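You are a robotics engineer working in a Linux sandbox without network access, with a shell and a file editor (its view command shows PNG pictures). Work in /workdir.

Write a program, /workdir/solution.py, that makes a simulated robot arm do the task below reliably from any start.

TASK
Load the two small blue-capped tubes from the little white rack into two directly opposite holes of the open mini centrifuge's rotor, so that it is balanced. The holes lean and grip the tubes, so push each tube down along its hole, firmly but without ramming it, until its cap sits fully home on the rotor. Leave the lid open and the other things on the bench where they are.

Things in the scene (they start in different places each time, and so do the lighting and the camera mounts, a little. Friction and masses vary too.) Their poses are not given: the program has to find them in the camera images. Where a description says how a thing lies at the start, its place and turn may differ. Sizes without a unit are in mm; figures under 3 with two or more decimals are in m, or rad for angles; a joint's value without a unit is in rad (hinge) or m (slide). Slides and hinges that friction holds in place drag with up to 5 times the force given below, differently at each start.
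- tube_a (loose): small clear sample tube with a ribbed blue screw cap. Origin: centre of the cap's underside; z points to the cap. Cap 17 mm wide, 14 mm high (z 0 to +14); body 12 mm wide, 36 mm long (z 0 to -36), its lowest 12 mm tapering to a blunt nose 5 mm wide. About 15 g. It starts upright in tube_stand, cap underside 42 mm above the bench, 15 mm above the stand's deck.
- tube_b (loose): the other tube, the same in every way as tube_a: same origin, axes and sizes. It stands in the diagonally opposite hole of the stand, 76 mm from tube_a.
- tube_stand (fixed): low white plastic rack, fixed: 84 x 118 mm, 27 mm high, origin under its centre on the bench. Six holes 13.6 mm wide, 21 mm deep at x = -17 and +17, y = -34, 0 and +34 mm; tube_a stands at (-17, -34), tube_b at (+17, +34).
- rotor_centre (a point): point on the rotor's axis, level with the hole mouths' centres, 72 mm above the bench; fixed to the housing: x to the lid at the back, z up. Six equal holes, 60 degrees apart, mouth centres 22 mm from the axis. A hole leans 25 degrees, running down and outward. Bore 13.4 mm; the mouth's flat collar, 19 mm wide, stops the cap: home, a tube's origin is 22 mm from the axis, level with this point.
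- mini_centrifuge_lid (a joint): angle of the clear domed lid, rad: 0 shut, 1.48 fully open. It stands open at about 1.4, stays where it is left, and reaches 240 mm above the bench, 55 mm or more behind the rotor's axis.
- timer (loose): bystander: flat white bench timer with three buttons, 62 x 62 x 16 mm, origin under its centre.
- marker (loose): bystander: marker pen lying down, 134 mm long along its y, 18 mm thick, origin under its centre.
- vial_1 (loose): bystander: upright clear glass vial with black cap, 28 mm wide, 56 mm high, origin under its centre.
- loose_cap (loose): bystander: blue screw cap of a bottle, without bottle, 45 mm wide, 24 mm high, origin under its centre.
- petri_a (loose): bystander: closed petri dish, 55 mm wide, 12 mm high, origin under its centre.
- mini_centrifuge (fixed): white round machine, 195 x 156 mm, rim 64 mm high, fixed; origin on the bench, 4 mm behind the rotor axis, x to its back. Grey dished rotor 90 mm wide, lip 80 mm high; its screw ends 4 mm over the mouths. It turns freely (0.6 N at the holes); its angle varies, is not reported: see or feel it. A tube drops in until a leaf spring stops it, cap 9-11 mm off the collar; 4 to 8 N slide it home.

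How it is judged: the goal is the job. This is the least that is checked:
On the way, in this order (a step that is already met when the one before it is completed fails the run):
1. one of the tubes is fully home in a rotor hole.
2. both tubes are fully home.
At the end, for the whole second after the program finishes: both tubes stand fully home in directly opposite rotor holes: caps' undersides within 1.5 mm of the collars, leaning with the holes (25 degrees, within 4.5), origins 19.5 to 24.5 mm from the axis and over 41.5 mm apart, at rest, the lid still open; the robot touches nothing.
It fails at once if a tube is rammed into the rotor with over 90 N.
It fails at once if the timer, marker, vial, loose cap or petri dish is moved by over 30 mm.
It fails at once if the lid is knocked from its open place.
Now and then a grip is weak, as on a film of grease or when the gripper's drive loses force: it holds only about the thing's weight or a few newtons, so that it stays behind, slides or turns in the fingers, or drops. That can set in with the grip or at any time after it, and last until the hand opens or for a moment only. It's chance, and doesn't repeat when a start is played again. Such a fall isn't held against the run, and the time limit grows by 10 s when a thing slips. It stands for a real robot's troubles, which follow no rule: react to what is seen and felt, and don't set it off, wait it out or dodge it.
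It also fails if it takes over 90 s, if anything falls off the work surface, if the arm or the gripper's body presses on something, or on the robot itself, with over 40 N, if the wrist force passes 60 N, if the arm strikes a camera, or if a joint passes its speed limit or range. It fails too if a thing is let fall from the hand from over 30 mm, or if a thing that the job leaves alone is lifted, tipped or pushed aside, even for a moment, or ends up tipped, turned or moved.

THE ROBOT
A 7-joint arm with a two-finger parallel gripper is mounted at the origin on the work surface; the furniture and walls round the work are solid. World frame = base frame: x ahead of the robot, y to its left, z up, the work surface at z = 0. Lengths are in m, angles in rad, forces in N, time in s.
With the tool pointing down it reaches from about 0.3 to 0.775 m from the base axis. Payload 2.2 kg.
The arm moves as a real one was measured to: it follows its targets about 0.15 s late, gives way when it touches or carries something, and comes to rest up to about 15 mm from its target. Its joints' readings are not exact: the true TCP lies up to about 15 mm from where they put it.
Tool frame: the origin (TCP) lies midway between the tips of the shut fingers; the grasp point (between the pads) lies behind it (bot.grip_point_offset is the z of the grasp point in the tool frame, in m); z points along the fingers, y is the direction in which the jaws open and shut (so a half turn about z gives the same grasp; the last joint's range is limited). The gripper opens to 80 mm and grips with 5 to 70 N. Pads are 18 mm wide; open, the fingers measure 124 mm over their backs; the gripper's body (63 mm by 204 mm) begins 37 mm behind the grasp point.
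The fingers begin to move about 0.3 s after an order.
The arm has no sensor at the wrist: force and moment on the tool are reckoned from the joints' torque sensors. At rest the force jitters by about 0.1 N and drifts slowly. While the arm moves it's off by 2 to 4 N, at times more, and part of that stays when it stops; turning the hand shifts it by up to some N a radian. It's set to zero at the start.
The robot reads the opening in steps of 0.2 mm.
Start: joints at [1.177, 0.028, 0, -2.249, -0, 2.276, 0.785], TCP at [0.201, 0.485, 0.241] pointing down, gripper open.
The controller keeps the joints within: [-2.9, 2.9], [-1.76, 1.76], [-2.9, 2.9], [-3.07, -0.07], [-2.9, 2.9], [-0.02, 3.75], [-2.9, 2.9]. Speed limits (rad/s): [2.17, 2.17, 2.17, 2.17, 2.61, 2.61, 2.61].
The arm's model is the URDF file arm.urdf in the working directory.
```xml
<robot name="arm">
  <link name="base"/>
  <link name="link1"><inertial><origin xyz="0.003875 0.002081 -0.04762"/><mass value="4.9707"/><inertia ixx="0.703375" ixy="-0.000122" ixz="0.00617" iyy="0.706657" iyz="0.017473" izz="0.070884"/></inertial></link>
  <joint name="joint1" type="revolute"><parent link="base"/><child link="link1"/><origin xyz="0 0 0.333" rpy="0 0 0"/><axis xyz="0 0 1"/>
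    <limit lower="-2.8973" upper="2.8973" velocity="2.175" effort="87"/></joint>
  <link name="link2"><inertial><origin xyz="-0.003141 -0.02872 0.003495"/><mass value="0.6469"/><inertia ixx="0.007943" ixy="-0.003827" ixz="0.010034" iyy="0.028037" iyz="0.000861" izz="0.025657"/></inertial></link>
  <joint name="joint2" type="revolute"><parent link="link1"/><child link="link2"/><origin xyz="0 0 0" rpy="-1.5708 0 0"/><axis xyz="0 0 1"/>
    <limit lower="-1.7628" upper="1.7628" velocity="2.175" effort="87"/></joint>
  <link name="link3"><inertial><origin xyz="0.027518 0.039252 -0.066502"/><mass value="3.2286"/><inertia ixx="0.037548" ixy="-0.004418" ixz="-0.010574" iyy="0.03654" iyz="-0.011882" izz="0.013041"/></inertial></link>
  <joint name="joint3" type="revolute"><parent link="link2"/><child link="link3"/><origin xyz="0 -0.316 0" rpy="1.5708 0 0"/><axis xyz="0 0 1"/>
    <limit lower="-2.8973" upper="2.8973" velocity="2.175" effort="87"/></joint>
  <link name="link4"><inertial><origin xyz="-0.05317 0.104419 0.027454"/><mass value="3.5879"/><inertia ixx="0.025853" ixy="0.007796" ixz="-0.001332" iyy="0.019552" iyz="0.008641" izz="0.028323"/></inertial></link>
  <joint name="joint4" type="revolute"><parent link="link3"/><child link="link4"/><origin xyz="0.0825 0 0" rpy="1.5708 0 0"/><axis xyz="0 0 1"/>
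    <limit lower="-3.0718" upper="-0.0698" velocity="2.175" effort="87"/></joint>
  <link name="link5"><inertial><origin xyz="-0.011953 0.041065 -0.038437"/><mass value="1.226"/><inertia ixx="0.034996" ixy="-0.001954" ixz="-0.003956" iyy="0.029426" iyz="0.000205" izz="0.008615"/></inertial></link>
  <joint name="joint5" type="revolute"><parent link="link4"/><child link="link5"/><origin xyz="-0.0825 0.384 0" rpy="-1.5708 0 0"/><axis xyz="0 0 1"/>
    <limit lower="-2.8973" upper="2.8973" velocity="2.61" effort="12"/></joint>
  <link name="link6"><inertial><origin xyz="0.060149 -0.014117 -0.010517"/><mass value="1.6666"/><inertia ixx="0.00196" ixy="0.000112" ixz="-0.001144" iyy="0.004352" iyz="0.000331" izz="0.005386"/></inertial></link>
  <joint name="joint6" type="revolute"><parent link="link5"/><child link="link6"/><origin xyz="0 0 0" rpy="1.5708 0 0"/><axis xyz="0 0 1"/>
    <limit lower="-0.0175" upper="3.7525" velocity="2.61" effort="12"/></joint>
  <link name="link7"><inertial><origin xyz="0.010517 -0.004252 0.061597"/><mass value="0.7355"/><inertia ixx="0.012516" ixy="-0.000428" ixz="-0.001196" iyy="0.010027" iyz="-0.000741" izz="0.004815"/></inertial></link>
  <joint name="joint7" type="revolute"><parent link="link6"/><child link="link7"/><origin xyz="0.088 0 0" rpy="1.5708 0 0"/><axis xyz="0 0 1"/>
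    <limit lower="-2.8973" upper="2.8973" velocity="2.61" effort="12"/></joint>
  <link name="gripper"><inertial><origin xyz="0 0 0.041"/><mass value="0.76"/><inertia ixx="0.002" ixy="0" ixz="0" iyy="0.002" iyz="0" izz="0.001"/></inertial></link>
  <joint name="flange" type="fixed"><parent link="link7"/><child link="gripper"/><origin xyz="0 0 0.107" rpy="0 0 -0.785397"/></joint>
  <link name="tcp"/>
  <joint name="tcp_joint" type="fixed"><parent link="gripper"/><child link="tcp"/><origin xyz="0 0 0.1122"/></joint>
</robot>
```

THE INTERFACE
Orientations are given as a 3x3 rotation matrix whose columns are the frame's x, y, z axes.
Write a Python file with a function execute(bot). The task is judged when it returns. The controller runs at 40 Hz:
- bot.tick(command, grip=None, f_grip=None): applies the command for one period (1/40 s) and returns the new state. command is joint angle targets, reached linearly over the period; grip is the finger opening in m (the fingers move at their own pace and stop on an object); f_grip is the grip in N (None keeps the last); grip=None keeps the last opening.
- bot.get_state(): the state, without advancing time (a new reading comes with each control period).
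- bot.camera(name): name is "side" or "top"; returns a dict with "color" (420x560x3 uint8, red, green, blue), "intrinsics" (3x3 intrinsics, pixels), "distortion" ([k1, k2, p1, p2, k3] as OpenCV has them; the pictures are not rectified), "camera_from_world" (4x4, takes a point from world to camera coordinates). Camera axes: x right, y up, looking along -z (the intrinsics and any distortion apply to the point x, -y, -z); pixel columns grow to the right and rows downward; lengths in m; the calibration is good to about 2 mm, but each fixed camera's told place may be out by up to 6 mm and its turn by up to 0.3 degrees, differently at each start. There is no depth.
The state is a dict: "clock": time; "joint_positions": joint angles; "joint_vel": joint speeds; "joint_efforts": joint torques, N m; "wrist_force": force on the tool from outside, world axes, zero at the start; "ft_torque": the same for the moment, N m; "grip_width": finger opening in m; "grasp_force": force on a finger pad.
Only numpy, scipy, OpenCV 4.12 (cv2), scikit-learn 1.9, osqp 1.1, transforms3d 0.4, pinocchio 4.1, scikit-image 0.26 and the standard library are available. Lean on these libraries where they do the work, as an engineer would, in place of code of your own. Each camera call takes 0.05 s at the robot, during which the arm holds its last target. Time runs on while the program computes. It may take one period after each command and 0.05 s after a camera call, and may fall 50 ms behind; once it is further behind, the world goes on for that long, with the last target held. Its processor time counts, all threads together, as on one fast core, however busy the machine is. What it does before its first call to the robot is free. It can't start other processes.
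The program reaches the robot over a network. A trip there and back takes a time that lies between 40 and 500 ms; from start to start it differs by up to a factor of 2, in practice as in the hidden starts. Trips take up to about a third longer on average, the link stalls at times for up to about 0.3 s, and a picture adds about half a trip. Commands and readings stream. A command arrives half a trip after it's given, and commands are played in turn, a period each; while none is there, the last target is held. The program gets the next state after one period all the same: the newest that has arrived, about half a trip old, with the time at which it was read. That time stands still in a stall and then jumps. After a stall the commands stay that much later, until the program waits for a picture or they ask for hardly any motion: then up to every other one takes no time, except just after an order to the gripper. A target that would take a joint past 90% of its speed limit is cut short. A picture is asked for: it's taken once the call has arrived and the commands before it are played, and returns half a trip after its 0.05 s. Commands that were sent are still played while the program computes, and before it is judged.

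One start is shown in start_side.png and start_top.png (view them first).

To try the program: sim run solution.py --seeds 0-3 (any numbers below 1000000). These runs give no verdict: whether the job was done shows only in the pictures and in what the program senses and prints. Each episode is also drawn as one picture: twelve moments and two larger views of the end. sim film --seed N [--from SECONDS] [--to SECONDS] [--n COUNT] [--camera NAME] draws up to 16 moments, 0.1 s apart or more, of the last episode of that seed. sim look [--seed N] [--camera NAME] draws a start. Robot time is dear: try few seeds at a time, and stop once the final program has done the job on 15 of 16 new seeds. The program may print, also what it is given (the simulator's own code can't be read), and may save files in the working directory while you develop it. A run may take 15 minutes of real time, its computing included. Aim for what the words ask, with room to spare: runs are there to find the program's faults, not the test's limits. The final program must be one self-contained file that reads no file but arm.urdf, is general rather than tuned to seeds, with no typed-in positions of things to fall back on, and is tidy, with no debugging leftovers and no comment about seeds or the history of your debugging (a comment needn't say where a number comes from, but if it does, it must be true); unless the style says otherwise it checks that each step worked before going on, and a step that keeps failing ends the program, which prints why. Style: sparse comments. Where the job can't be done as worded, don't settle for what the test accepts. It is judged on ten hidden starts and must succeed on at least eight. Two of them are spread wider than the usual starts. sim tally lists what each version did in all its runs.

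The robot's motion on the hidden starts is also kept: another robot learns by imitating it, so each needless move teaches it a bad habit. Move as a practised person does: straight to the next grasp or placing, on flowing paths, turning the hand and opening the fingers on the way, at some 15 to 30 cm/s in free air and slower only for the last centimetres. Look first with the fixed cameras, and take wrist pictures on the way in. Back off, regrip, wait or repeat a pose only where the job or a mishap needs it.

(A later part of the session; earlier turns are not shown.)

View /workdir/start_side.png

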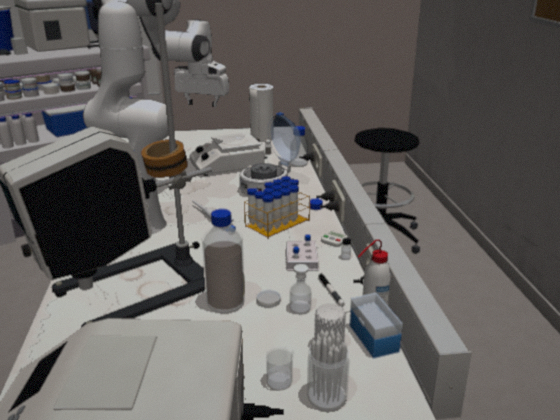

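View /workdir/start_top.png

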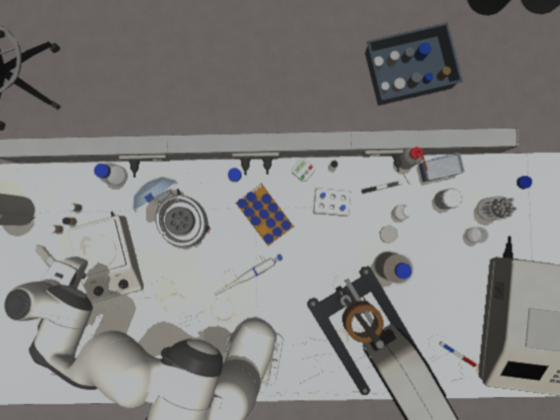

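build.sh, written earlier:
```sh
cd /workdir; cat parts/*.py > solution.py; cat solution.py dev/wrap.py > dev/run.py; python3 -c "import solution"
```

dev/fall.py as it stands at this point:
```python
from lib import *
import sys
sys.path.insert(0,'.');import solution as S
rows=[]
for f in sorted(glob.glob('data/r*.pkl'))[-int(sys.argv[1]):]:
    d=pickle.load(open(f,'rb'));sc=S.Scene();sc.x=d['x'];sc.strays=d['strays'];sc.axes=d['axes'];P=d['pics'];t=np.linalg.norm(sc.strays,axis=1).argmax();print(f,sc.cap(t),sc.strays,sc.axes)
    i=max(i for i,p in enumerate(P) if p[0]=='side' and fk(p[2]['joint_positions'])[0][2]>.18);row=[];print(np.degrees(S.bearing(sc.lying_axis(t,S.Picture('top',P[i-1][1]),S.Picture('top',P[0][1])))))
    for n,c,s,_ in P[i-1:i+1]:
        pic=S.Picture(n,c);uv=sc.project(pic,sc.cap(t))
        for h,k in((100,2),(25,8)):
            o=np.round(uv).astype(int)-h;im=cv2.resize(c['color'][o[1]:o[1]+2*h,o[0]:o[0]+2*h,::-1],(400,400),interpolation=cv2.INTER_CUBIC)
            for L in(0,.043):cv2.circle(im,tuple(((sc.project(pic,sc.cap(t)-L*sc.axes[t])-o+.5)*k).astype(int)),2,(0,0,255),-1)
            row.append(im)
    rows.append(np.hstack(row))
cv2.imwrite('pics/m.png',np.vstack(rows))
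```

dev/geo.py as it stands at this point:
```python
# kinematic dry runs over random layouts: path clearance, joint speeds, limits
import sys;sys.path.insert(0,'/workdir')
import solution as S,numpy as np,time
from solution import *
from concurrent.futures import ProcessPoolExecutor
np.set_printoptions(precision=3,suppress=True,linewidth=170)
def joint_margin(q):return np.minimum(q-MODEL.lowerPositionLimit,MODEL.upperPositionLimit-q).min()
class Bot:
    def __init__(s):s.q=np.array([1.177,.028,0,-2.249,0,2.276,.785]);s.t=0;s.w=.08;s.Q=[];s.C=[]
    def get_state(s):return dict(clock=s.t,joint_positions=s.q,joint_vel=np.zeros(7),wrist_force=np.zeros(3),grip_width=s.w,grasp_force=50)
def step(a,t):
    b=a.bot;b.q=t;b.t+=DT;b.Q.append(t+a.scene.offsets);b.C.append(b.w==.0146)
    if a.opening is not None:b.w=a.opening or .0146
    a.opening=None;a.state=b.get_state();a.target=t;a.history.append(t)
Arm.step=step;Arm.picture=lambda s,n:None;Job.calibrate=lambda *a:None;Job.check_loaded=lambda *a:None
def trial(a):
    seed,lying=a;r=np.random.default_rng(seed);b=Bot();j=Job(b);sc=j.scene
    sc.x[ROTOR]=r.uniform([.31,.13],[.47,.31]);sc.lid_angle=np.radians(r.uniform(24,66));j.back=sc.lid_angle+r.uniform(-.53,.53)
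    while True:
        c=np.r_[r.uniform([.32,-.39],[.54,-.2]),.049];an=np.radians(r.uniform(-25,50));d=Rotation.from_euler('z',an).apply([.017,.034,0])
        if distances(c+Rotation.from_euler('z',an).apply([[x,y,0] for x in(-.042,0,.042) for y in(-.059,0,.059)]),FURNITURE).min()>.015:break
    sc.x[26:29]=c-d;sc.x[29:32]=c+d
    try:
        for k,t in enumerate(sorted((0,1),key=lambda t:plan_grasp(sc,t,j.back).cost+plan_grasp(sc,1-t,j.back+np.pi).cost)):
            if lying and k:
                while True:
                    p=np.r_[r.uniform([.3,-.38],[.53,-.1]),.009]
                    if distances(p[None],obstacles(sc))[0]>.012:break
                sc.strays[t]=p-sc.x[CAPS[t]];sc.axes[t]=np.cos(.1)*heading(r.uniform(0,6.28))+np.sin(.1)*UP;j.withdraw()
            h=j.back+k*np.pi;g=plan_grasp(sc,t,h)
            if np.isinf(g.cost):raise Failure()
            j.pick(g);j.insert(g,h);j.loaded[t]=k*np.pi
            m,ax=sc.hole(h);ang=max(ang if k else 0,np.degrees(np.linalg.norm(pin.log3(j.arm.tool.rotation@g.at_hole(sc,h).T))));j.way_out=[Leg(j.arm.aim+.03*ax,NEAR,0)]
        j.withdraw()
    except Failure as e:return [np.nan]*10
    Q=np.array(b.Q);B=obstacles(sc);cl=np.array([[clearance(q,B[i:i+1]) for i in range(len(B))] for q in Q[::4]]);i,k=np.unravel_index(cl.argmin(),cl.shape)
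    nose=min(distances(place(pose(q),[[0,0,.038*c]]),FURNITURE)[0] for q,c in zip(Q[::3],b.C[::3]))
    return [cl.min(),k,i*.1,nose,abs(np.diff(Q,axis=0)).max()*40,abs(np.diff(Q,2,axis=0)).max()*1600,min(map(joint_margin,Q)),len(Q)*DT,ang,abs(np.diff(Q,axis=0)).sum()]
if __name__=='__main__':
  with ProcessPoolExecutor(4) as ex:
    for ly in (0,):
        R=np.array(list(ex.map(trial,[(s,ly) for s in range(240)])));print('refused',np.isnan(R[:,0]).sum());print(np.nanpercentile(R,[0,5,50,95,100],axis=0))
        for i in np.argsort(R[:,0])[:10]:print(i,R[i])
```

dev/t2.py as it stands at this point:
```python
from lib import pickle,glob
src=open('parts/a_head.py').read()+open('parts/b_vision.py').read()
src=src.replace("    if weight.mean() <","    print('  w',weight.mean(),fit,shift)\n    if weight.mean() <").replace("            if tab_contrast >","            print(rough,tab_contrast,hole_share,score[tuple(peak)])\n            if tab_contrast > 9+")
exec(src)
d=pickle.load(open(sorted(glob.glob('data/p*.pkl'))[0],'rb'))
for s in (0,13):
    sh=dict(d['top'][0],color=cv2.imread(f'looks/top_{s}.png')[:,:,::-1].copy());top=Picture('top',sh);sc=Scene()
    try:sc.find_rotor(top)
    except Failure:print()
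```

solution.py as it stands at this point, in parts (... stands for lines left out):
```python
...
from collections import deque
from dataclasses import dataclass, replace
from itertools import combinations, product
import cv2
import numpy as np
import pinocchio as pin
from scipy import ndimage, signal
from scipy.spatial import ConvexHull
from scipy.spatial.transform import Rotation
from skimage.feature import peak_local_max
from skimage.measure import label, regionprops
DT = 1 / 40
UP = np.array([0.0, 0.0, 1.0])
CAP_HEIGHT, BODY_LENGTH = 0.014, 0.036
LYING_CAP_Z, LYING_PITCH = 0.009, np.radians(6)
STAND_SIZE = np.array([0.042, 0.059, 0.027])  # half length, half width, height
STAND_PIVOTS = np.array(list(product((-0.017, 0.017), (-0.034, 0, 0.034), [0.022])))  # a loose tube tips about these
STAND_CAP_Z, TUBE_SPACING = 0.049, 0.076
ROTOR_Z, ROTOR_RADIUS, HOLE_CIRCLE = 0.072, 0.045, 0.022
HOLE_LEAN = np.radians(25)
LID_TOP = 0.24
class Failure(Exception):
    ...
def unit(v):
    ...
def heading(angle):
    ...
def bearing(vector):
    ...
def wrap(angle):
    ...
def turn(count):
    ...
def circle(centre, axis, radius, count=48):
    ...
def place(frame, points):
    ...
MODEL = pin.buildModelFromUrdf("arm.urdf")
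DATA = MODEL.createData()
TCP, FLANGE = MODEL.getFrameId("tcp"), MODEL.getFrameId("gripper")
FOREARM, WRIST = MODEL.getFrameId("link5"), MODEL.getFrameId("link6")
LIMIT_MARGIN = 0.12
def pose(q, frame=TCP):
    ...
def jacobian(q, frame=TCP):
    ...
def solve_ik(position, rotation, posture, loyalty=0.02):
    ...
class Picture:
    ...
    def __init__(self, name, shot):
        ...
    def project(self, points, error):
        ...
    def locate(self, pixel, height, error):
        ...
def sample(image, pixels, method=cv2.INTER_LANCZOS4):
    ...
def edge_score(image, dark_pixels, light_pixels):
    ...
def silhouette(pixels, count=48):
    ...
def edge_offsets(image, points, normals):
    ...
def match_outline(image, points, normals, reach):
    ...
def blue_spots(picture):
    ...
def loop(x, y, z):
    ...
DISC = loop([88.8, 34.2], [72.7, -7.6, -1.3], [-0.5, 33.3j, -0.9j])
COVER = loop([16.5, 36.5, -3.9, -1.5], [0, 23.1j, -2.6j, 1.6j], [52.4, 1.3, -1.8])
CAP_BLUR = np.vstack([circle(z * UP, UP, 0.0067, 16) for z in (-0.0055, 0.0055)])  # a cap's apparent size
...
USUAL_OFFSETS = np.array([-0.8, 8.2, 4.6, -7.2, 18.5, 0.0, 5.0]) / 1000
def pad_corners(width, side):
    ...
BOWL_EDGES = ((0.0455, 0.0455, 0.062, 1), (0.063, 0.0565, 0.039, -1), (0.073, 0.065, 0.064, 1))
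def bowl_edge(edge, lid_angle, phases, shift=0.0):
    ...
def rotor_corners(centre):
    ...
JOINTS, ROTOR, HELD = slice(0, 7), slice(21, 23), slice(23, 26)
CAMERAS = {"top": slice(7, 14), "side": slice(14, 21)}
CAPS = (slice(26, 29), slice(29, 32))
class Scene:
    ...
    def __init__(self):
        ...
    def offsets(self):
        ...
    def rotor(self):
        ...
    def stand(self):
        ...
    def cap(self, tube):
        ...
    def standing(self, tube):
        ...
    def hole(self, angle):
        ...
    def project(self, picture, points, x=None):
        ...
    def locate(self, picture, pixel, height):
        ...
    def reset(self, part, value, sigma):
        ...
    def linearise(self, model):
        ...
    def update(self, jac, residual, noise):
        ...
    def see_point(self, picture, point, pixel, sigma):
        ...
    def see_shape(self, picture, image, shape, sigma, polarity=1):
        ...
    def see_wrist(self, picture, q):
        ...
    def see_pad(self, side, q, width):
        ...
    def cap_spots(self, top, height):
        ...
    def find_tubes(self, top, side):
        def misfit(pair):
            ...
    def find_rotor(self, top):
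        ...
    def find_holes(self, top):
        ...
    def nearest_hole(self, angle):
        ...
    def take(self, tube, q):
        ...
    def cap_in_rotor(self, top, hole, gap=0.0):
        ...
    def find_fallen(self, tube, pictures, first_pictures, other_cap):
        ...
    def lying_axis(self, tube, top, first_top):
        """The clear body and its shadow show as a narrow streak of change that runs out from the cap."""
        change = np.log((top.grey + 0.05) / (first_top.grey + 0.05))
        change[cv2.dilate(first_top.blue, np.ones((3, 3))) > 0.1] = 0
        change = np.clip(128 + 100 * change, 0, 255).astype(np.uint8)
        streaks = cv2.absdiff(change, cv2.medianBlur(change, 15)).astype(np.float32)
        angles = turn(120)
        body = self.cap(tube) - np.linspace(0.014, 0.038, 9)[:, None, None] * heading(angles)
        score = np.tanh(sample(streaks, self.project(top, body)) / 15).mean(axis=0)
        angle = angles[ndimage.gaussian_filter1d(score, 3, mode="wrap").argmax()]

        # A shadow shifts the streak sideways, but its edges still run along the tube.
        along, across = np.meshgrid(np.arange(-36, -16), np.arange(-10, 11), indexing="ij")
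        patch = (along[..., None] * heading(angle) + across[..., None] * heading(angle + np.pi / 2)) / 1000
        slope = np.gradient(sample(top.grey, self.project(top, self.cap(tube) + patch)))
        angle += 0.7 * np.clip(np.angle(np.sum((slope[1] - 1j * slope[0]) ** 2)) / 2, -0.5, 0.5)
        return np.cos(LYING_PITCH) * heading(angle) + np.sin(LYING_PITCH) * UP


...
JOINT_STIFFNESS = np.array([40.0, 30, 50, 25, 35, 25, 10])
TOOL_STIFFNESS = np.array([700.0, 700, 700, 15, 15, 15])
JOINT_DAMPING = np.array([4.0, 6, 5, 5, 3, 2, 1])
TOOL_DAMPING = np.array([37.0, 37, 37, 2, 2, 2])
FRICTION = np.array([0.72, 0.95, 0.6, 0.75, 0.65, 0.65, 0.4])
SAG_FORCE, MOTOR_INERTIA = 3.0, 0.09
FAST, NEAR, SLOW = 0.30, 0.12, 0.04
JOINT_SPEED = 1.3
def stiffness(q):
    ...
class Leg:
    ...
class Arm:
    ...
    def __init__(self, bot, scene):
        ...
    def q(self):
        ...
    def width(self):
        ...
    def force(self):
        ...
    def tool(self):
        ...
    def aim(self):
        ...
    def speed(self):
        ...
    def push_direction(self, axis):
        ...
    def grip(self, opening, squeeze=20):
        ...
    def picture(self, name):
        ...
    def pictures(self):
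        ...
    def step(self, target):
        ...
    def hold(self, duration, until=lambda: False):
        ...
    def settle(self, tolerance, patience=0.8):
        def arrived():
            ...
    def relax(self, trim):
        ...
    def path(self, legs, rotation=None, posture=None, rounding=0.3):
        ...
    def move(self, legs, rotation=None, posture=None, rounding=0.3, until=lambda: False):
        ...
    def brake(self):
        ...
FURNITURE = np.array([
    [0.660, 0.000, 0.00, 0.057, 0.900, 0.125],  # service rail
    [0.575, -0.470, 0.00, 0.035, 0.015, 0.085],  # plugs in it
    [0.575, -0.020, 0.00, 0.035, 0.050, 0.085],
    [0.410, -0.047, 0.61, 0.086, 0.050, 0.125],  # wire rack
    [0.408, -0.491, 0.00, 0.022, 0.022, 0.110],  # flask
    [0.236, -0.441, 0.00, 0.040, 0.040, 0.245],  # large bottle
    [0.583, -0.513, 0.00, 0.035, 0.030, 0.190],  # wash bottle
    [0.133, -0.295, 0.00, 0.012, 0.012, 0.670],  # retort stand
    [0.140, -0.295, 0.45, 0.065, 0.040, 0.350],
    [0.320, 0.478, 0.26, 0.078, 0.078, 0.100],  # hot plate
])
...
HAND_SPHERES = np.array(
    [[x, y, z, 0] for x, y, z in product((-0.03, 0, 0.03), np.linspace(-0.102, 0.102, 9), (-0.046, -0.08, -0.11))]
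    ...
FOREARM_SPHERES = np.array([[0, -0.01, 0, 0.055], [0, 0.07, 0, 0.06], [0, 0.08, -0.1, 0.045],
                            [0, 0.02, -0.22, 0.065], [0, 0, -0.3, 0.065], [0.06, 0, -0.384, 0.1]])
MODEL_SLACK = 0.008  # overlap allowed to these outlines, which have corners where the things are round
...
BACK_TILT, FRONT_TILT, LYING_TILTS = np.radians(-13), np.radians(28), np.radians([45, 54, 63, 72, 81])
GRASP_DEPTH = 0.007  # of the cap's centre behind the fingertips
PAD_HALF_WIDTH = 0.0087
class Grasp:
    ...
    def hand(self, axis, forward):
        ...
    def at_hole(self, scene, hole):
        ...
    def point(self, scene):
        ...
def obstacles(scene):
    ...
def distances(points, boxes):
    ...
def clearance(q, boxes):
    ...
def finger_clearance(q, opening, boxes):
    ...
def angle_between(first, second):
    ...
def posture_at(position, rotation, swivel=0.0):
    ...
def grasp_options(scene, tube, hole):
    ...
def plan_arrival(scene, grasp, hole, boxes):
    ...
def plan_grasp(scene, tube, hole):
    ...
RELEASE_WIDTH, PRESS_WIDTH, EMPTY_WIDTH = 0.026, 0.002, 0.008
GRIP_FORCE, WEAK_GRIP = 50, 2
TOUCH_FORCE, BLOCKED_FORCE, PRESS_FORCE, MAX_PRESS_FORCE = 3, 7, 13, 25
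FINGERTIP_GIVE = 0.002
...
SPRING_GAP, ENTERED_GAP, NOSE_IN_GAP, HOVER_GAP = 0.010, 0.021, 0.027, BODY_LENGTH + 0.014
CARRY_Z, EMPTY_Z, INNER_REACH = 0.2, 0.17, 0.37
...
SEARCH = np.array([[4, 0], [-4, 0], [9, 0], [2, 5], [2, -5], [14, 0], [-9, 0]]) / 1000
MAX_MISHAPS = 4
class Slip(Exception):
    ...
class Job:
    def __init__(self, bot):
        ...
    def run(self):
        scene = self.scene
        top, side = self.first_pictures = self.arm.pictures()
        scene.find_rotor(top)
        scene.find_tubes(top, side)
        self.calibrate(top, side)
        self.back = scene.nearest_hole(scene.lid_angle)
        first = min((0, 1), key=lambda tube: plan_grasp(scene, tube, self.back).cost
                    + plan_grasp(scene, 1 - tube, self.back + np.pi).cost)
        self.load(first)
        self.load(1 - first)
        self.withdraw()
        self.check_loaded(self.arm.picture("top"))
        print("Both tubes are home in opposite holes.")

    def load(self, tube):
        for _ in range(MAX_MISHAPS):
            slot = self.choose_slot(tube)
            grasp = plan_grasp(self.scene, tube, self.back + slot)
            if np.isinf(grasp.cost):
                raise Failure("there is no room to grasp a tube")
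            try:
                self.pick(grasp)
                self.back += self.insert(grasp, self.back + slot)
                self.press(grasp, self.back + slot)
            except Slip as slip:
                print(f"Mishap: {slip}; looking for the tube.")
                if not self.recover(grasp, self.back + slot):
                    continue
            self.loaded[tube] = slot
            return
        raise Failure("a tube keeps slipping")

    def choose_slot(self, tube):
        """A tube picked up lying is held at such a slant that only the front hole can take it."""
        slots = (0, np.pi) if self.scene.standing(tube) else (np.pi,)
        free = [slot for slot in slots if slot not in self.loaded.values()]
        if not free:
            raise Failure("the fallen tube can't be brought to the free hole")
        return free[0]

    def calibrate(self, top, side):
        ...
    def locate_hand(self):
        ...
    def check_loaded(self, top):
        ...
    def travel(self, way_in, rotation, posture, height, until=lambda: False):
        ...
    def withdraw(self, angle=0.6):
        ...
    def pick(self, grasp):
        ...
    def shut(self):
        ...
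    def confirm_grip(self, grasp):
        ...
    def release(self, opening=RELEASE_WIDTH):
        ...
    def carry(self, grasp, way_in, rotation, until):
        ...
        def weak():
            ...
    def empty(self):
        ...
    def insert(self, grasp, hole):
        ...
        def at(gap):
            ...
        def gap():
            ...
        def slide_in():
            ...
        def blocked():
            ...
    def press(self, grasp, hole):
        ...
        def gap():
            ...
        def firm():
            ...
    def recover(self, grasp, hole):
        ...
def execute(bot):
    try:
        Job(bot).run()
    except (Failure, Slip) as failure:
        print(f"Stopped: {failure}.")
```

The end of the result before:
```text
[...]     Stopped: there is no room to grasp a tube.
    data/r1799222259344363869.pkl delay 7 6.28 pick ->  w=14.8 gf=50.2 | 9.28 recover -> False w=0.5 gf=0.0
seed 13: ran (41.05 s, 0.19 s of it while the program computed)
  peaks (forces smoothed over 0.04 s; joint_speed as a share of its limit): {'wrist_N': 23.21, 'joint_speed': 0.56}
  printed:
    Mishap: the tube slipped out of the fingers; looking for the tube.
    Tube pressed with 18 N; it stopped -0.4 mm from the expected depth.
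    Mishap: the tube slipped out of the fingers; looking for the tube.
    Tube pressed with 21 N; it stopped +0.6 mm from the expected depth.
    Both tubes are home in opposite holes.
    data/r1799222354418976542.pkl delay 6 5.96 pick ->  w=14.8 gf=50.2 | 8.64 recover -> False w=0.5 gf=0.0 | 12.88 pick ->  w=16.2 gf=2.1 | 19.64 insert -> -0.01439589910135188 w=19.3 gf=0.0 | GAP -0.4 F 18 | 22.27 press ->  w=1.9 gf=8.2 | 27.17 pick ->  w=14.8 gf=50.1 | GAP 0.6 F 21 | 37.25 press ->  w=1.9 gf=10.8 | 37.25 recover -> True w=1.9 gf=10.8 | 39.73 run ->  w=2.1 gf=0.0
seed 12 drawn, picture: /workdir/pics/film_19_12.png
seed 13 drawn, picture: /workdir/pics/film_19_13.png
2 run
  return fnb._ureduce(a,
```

```bash
cd /workdir; sed -i 's/Job.calibrate=lambda \*a:None/Job.calibrate=lambda *a:True/' dev/geo.py; OMP_NUM_THREADS=1 python3 dev/geo.py; sed -i "s/i=max(i for i,p in enumerate(P) if p\[0\]=='side' and/i=min(i for i,p in enumerate(P) if i>1 and p[0]=='side' and/" dev/fall.py; python3 dev/fall.py 2; cat > dev/why.py <<'E'
import sys,pickle,glob;sys.path.insert(0,'.')
from solution import *
np.set_printoptions(precision=2,suppress=True)
for k in (-2,-5):
  d=pickle.load(open(sorted(glob.glob('data/r*.pkl'))[k],'rb'));sc=Scene();sc.x=d['x'];sc.strays=d['strays'];sc.axes=d['axes'];sc.lid_angle=d['lid'];sc.rotor_angle=d['ang'];t=np.linalg.norm(sc.strays,axis=1).argmax();h=sc.nearest_hole(sc.lid_angle)+np.pi;B=obstacles(sc)
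  if k==-5:sc.axes[t]=heading(-.35)*.9945+.1045*UP
  for g in grasp_options(sc,t,h):
    g.rotation=g.hand(sc.axes[t],g.forward);q=posture_at(g.point(sc),g.rotation);c=[clearance(q,B[i:i+1]) for i in range(len(B))]
    print(np.degrees(g.tilt).round(),'goal',round(plan_arrival(sc,g,h,B)[0],3),'room',np.argmin(c),round(min(c),3),'fing',round(finger_clearance(q,g.opening,B),3),'ang',round(angle_between(pose(q).rotation,g.rotation),2),q)
E
python3 dev/why.py
```

View /workdir/pics/m.png

```text
refused 1
[[-0.016  1.     0.9    0.023  0.761  2.225  0.062 19.775  0.001 20.833]
 [ 0.006  4.9    9.7    0.031  0.884  2.401  0.099 20.445  0.005 22.403]
 [ 0.011 10.    17.3    0.037  1.33   3.464  0.251 21.575  0.02  26.096]
 [ 0.015 10.    19.     0.038  1.394 10.945  0.289 22.9    0.109 31.183]
 [ 0.015 10.    21.2    0.038  1.463 17.512  0.289 23.275  0.282 32.649]]
115 [-0.016  8.    16.5    0.031  1.209 16.195  0.062 22.725  0.011 26.817]
123 [-0.001  3.    18.9    0.026  1.4    3.464  0.241 20.825  0.054 26.06 ]
144 [-0.     5.    15.6    0.038  1.349  3.991  0.269 21.725  0.039 27.393]
43 [ 0.001  3.    10.7    0.037  1.338  4.412  0.262 21.125  0.026 24.039]
73 [ 0.003  4.     6.     0.038  1.356  4.455  0.12  22.9    0.016 32.434]
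28 [ 0.003  5.    14.6    0.037  1.41   3.413  0.283 22.85   0.013 30.467]
72 [ 0.003  3.    18.9    0.037  0.855  2.803  0.289 20.85   0.036 22.478]
178 [ 0.004 10.     9.7    0.037  1.255  4.155  0.12  20.125  0.03  25.931]
80 [ 0.005 10.    10.2    0.037  1.275  4.184  0.252 21.025  0.024 22.866]
187 [ 0.006 10.     1.     0.037  1.346  4.11   0.152 20.95   0.162 26.595]
data/r1799222259344363869.pkl [ 0.3878 -0.2602  0.036 ] [[-0.0121  0.0467 -0.013 ]
 [ 0.      0.      0.    ]] [array([-0.4368,  0.8935,  0.1045]), array([0., 0., 1.])]
116.05352248806933
data/r1799222354418976542.pkl [ 0.3806 -0.1666  0.009 ] [[ 0.      0.      0.    ]
 [-0.0363  0.0845 -0.04  ]] [array([0., 0., 1.]), array([-0.2739, -0.9561,  0.1045])]
-105.82598681264332
45.0 goal 0.03 room 3 0.005 fing 0.001 ang 0.04 [-0.62  0.37  0.05 -2.46 -2.18  2.69  0.3 ]
54.0 goal 0.03 room 7 -0.022 fing 0.001 ang 0.04 [-0.68  0.39  0.04 -2.42 -1.95  2.86  0.02]
63.0 goal -inf room 7 -0.032 fing 0.002 ang 0.05 [-0.68  0.4  -0.03 -2.44 -1.49  3.   -0.48]
72.0 goal -inf room 8 0.037 fing 0.002 ang 0.03 [-0.53  0.39 -0.12 -2.55 -0.52  3.08 -1.37]
81.0 goal -inf room 12 0.047 fing 0.002 ang 0.0 [-0.58  0.38 -0.01 -2.51 -0.09  2.93 -1.75]
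45.0 goal 0.038 room 12 -0.003 fing 0.013 ang 0.0 [-0.54  0.55 -0.01 -2.21 -0.14  2.09  0.7 ]
54.0 goal 0.036 room 3 -0.006 fing 0.02 ang 0.0 [-0.55  0.47 -0.01 -2.34 -0.13  2.3   0.69]
63.0 goal -inf room 3 -0.005 fing 0.026 ang 0.0 [-0.57  0.41 -0.01 -2.46 -0.13  2.51  0.68]
72.0 goal -inf room 3 -0.005 fing 0.032 ang 0.0 [-0.58  0.37 -0.01 -2.57 -0.11  2.74  0.65]
81.0 goal -inf room 3 -0.002 fing 0.034 ang 0.0 [-0.59  0.36 -0.01 -2.67 -0.05  2.98  0.58]
```

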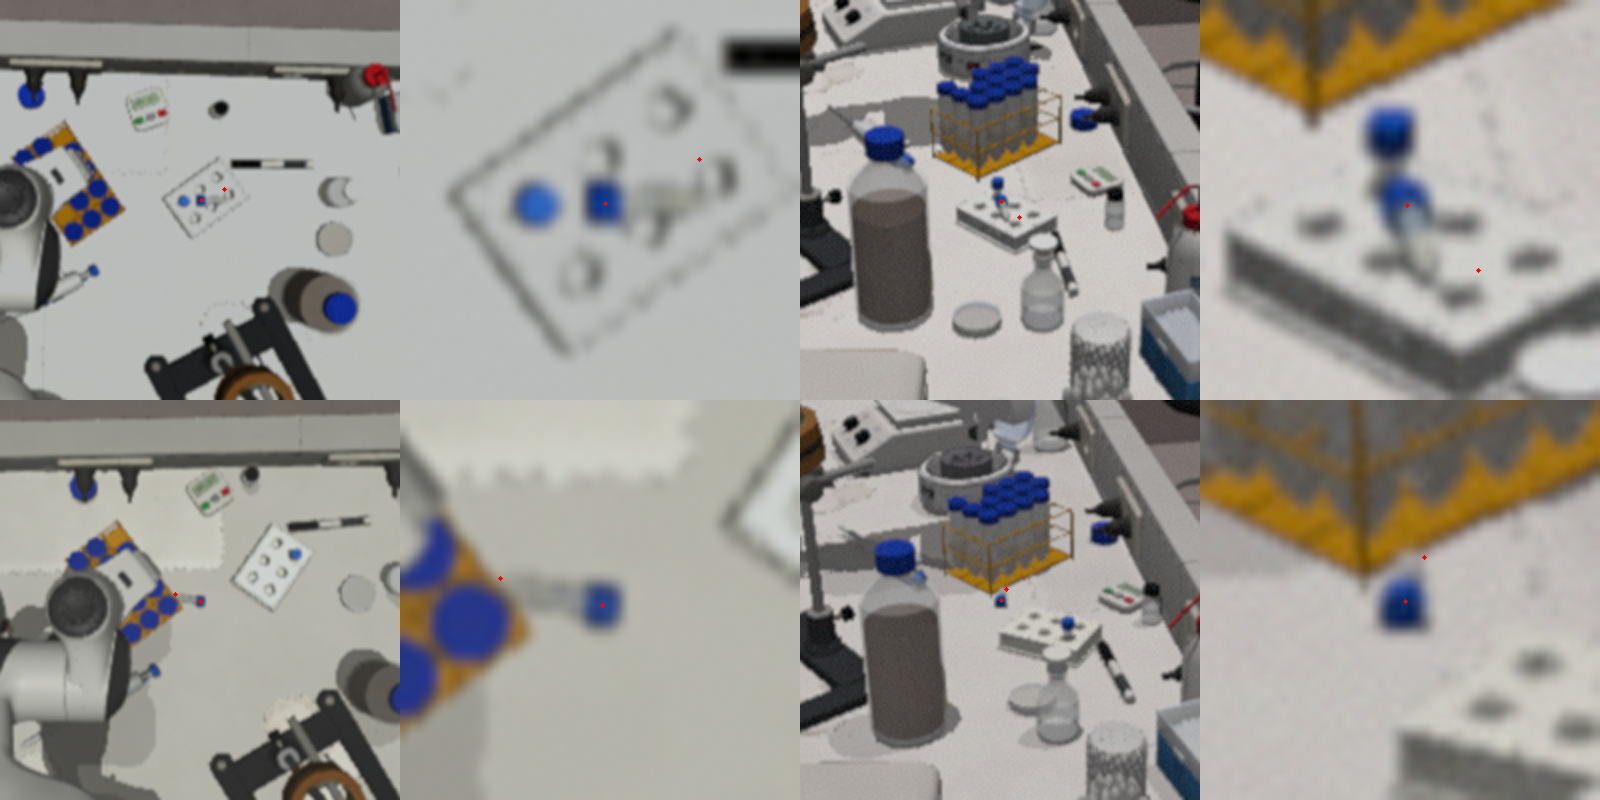

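```bash
cd /workdir; python3 - <<'E'
s=open('parts/b_vision.py').read()
s=s.replace("np.gradient(sample(top.grey, self.project(top, self.cap(tube) + patch)))","np.gradient(sample(change.astype(np.float32), self.project(top, self.cap(tube) + patch)))")
open('parts/b_vision.py','w').write(s)
s=open('parts/e_job.py').read()
s=s.replace('''        self.load(first)
        self.load(1 - first)
''','''        waiting = [first, 1 - first]
        for _ in range(2 + MAX_MISHAPS):
            tube = max(waiting, key=scene.standing)  # a standing tube may be in a fallen one's way
            if self.load(tube):
                waiting.remove(tube)
            if not waiting:
                break
        else:
            raise Failure("the tubes keep slipping")
''')
a=s.index("    def load(");b=s.index("    def choose_slot")
s=s[:a]+'''    def load(self, tube):
        slot = self.choose_slot(tube)
        grasp = plan_grasp(self.scene, tube, self.back + slot)
        if np.isinf(grasp.cost):
            raise Failure("there is no room to grasp a tube")
        try:
            self.pick(grasp)
            self.back += self.insert(grasp, self.back + slot)
            self.press(grasp, self.back + slot)
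        except Slip as slip:
            print(f"Mishap: {slip}; looking for the tube.")
            if not self.recover(grasp, self.back + slot):
                return False
        self.loaded[tube] = slot
        return True

'''+s[b:]
s=s.replace('''    try:
        Job(bot).run()
    except (Failure, Slip) as failure:
        print(f"Stopped: {failure}.")
''','''    job = Job(bot)
    try:
        job.run()
    except Failure as failure:
        print(f"Stopped: {failure}.")
        if job.way_out:
            job.arm.move(job.way_out)
''')
open('parts/e_job.py','w').write(s)
E
sh dev/build.sh; python3 dev/fall.py 2 | grep -v '\['; sed "s/i=min(/i=max(/; s/\[-int(sys.argv\[1\]):\]/[-5:-3]/" dev/fall.py > dev/fall2.py; python3 dev/fall2.py | grep -v '\['; sim run solution.py --seeds 100-103
```

```text
75.94647751193064
-105.82905484824113
-21.31514884429464
79.9447684765532
seed 100: ran (30.24 s, 0.22 s of it while the program computed)
  peaks (forces smoothed over 0.04 s; joint_speed as a share of its limit): {'wrist_N': 19.65, 'joint_speed': 0.52}
  printed:
    Tube pressed with 16 N; it stopped -0.4 mm from the expected depth.
    Tube pressed with 17 N; it stopped -1.3 mm from the expected depth.
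    Both tubes are home in opposite holes.
seed 101: ran (31.95 s, 0.23 s of it while the program computed)
  peaks (forces smoothed over 0.04 s; joint_speed as a share of its limit): {'wrist_N': 17.93, 'joint_speed': 0.52}
  printed:
    Tube pressed with 19 N; it stopped -0.5 mm from the expected depth.
    Tube pressed with 16 N; it stopped -2.4 mm from the expected depth.
    Both tubes are home in opposite holes.
seed 102: ran (29.82 s, 0.26 s of it while the program computed)
  peaks (forces smoothed over 0.04 s; joint_speed as a share of its limit): {'wrist_N': 23.04, 'joint_speed': 0.52}
  printed:
    Tube pressed with 18 N; it stopped +0.6 mm from the expected depth.
    Tube pressed with 17 N; it stopped -0.6 mm from the expected depth.
    Both tubes are home in opposite holes.
seed 103: ran (32.27 s, 0.45 s of it while the program computed)
  peaks (forces smoothed over 0.04 s; joint_speed as a share of its limit): {'wrist_N': 22.59, 'joint_speed': 0.52}
  printed:
    Tube pressed with 19 N; it stopped +0.1 mm from the expected depth.
    Tube pressed with 18 N; it stopped -2.0 mm from the expected depth.
    Both tubes are home in opposite holes.
seed 100 drawn, picture: /workdir/pics/film_23_100.png
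seed 101 drawn, picture: /workdir/pics/film_23_101.png
seed 102 drawn, picture: /workdir/pics/film_23_102.png
seed 103 drawn, picture: /workdir/pics/film_23_103.png
4 run
```

View /workdir/pics/film_23_103.png

```bash
cd /workdir; md5sum solution.py; sim run solution.py --seeds 104-109
```

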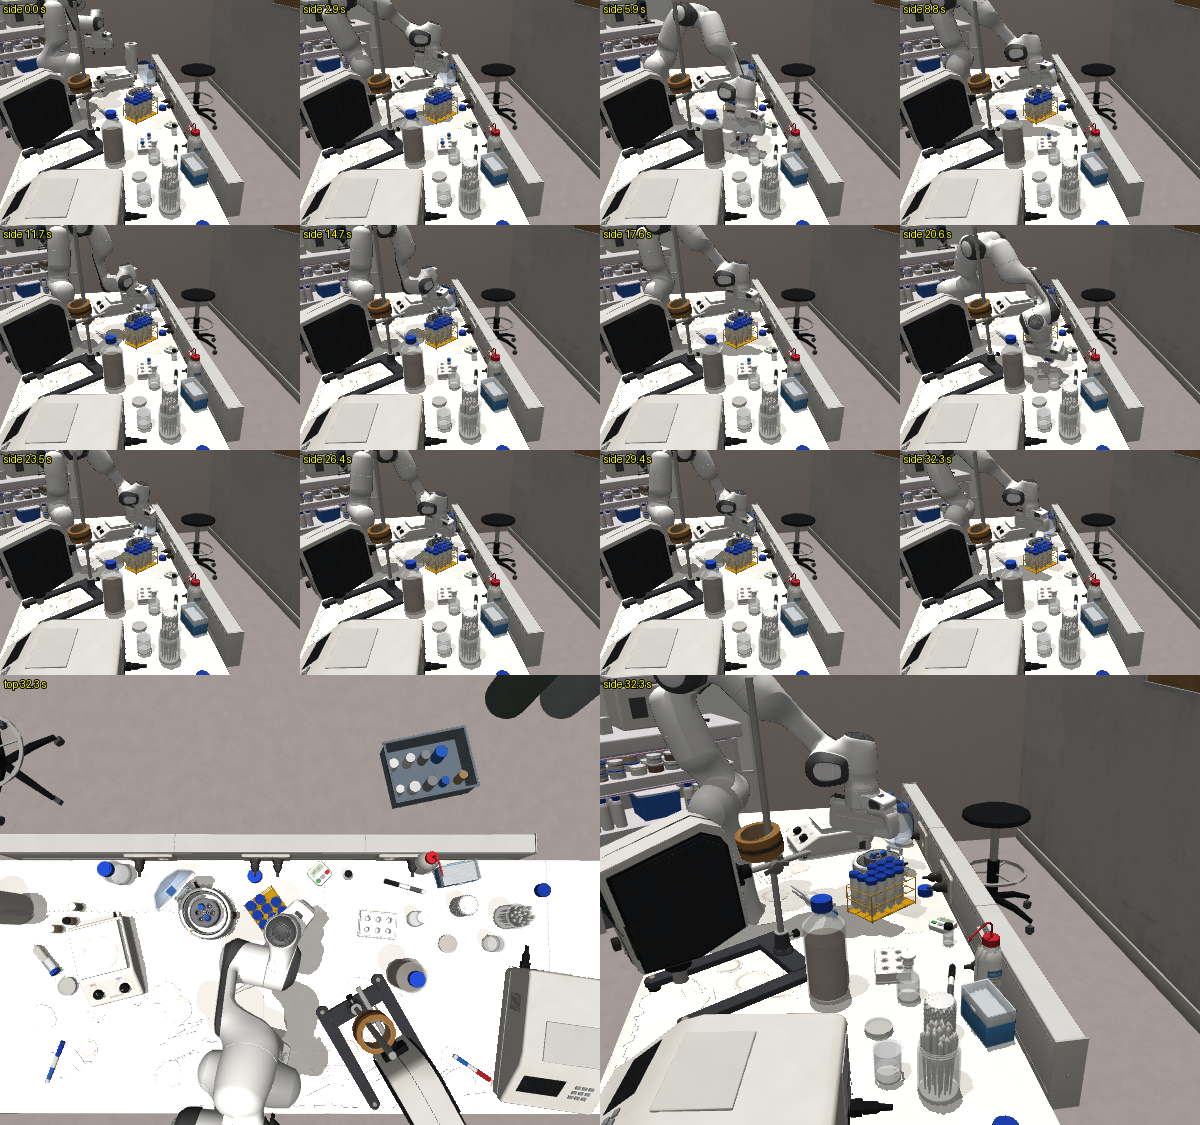

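```text
26750524846f94407947d6f3428debc7  solution.py
seed 104: ran (34.14 s, 0.25 s of it while the program computed)
  peaks (forces smoothed over 0.04 s; joint_speed as a share of its limit): {'wrist_N': 19.06, 'joint_speed': 0.48}
  printed:
    Tube pressed with 18 N; it stopped -0.3 mm from the expected depth.
    Mishap: the grip is weak; gripping again.
    Tube pressed with 16 N; it stopped -1.1 mm from the expected depth.
    Both tubes are home in opposite holes.
seed 105: ran (31.77 s, 0.18 s of it while the program computed)
  peaks (forces smoothed over 0.04 s; joint_speed as a share of its limit): {'wrist_N': 21.9, 'joint_speed': 0.43}
  printed:
    Tube pressed with 19 N; it stopped -0.2 mm from the expected depth.
    Tube pressed with 17 N; it stopped -1.9 mm from the expected depth.
    Both tubes are home in opposite holes.
seed 106: ran (31.18 s, 0.23 s of it while the program computed)
  peaks (forces smoothed over 0.04 s; joint_speed as a share of its limit): {'wrist_N': 27.8, 'joint_speed': 0.49}
  printed:
    Tube pressed with 22 N; it stopped +0.3 mm from the expected depth.
    Tube pressed with 17 N; it stopped -1.1 mm from the expected depth.
    Both tubes are home in opposite holes.
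seed 107: ran (30.48 s, 0.31 s of it while the program computed)
  peaks (forces smoothed over 0.04 s; joint_speed as a share of its limit): {'wrist_N': 21.39, 'joint_speed': 0.52}
  printed:
    Tube pressed with 19 N; it stopped -1.6 mm from the expected depth.
    Tube pressed with 16 N; it stopped -2.7 mm from the expected depth.
    Both tubes are home in opposite holes.
seed 108: ran (33.37 s, 0.22 s of it while the program computed)
  peaks (forces smoothed over 0.04 s; joint_speed as a share of its limit): {'wrist_N': 19.66, 'joint_speed': 0.52}
  printed:
    Mishap: the grip is weak; gripping again.
    Tube pressed with 20 N; it stopped -0.6 mm from the expected depth.
    Tube pressed with 16 N; it stopped -0.9 mm from the expected depth.
    Both tubes are home in opposite holes.
seed 109: ran (31.8 s, 0.28 s of it while the program computed)
  peaks (forces smoothed over 0.04 s; joint_speed as a share of its limit): {'wrist_N': 22.02, 'joint_speed': 0.53}
  printed:
    Tube pressed with 19 N; it stopped -1.0 mm from the expected depth.
    Tube pressed with 16 N; it stopped -0.4 mm from the expected depth.
    Both tubes are home in opposite holes.
seed 104 drawn, picture: /workdir/pics/film_29_104.png
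seed 105 drawn, picture: /workdir/pics/film_29_105.png
seed 106 drawn, picture: /workdir/pics/film_29_106.png
seed 107 drawn, picture: /workdir/pics/film_29_107.png
seed 108 drawn, picture: /workdir/pics/film_29_108.png
seed 109 drawn, picture: /workdir/pics/film_29_109.png
6 run
```

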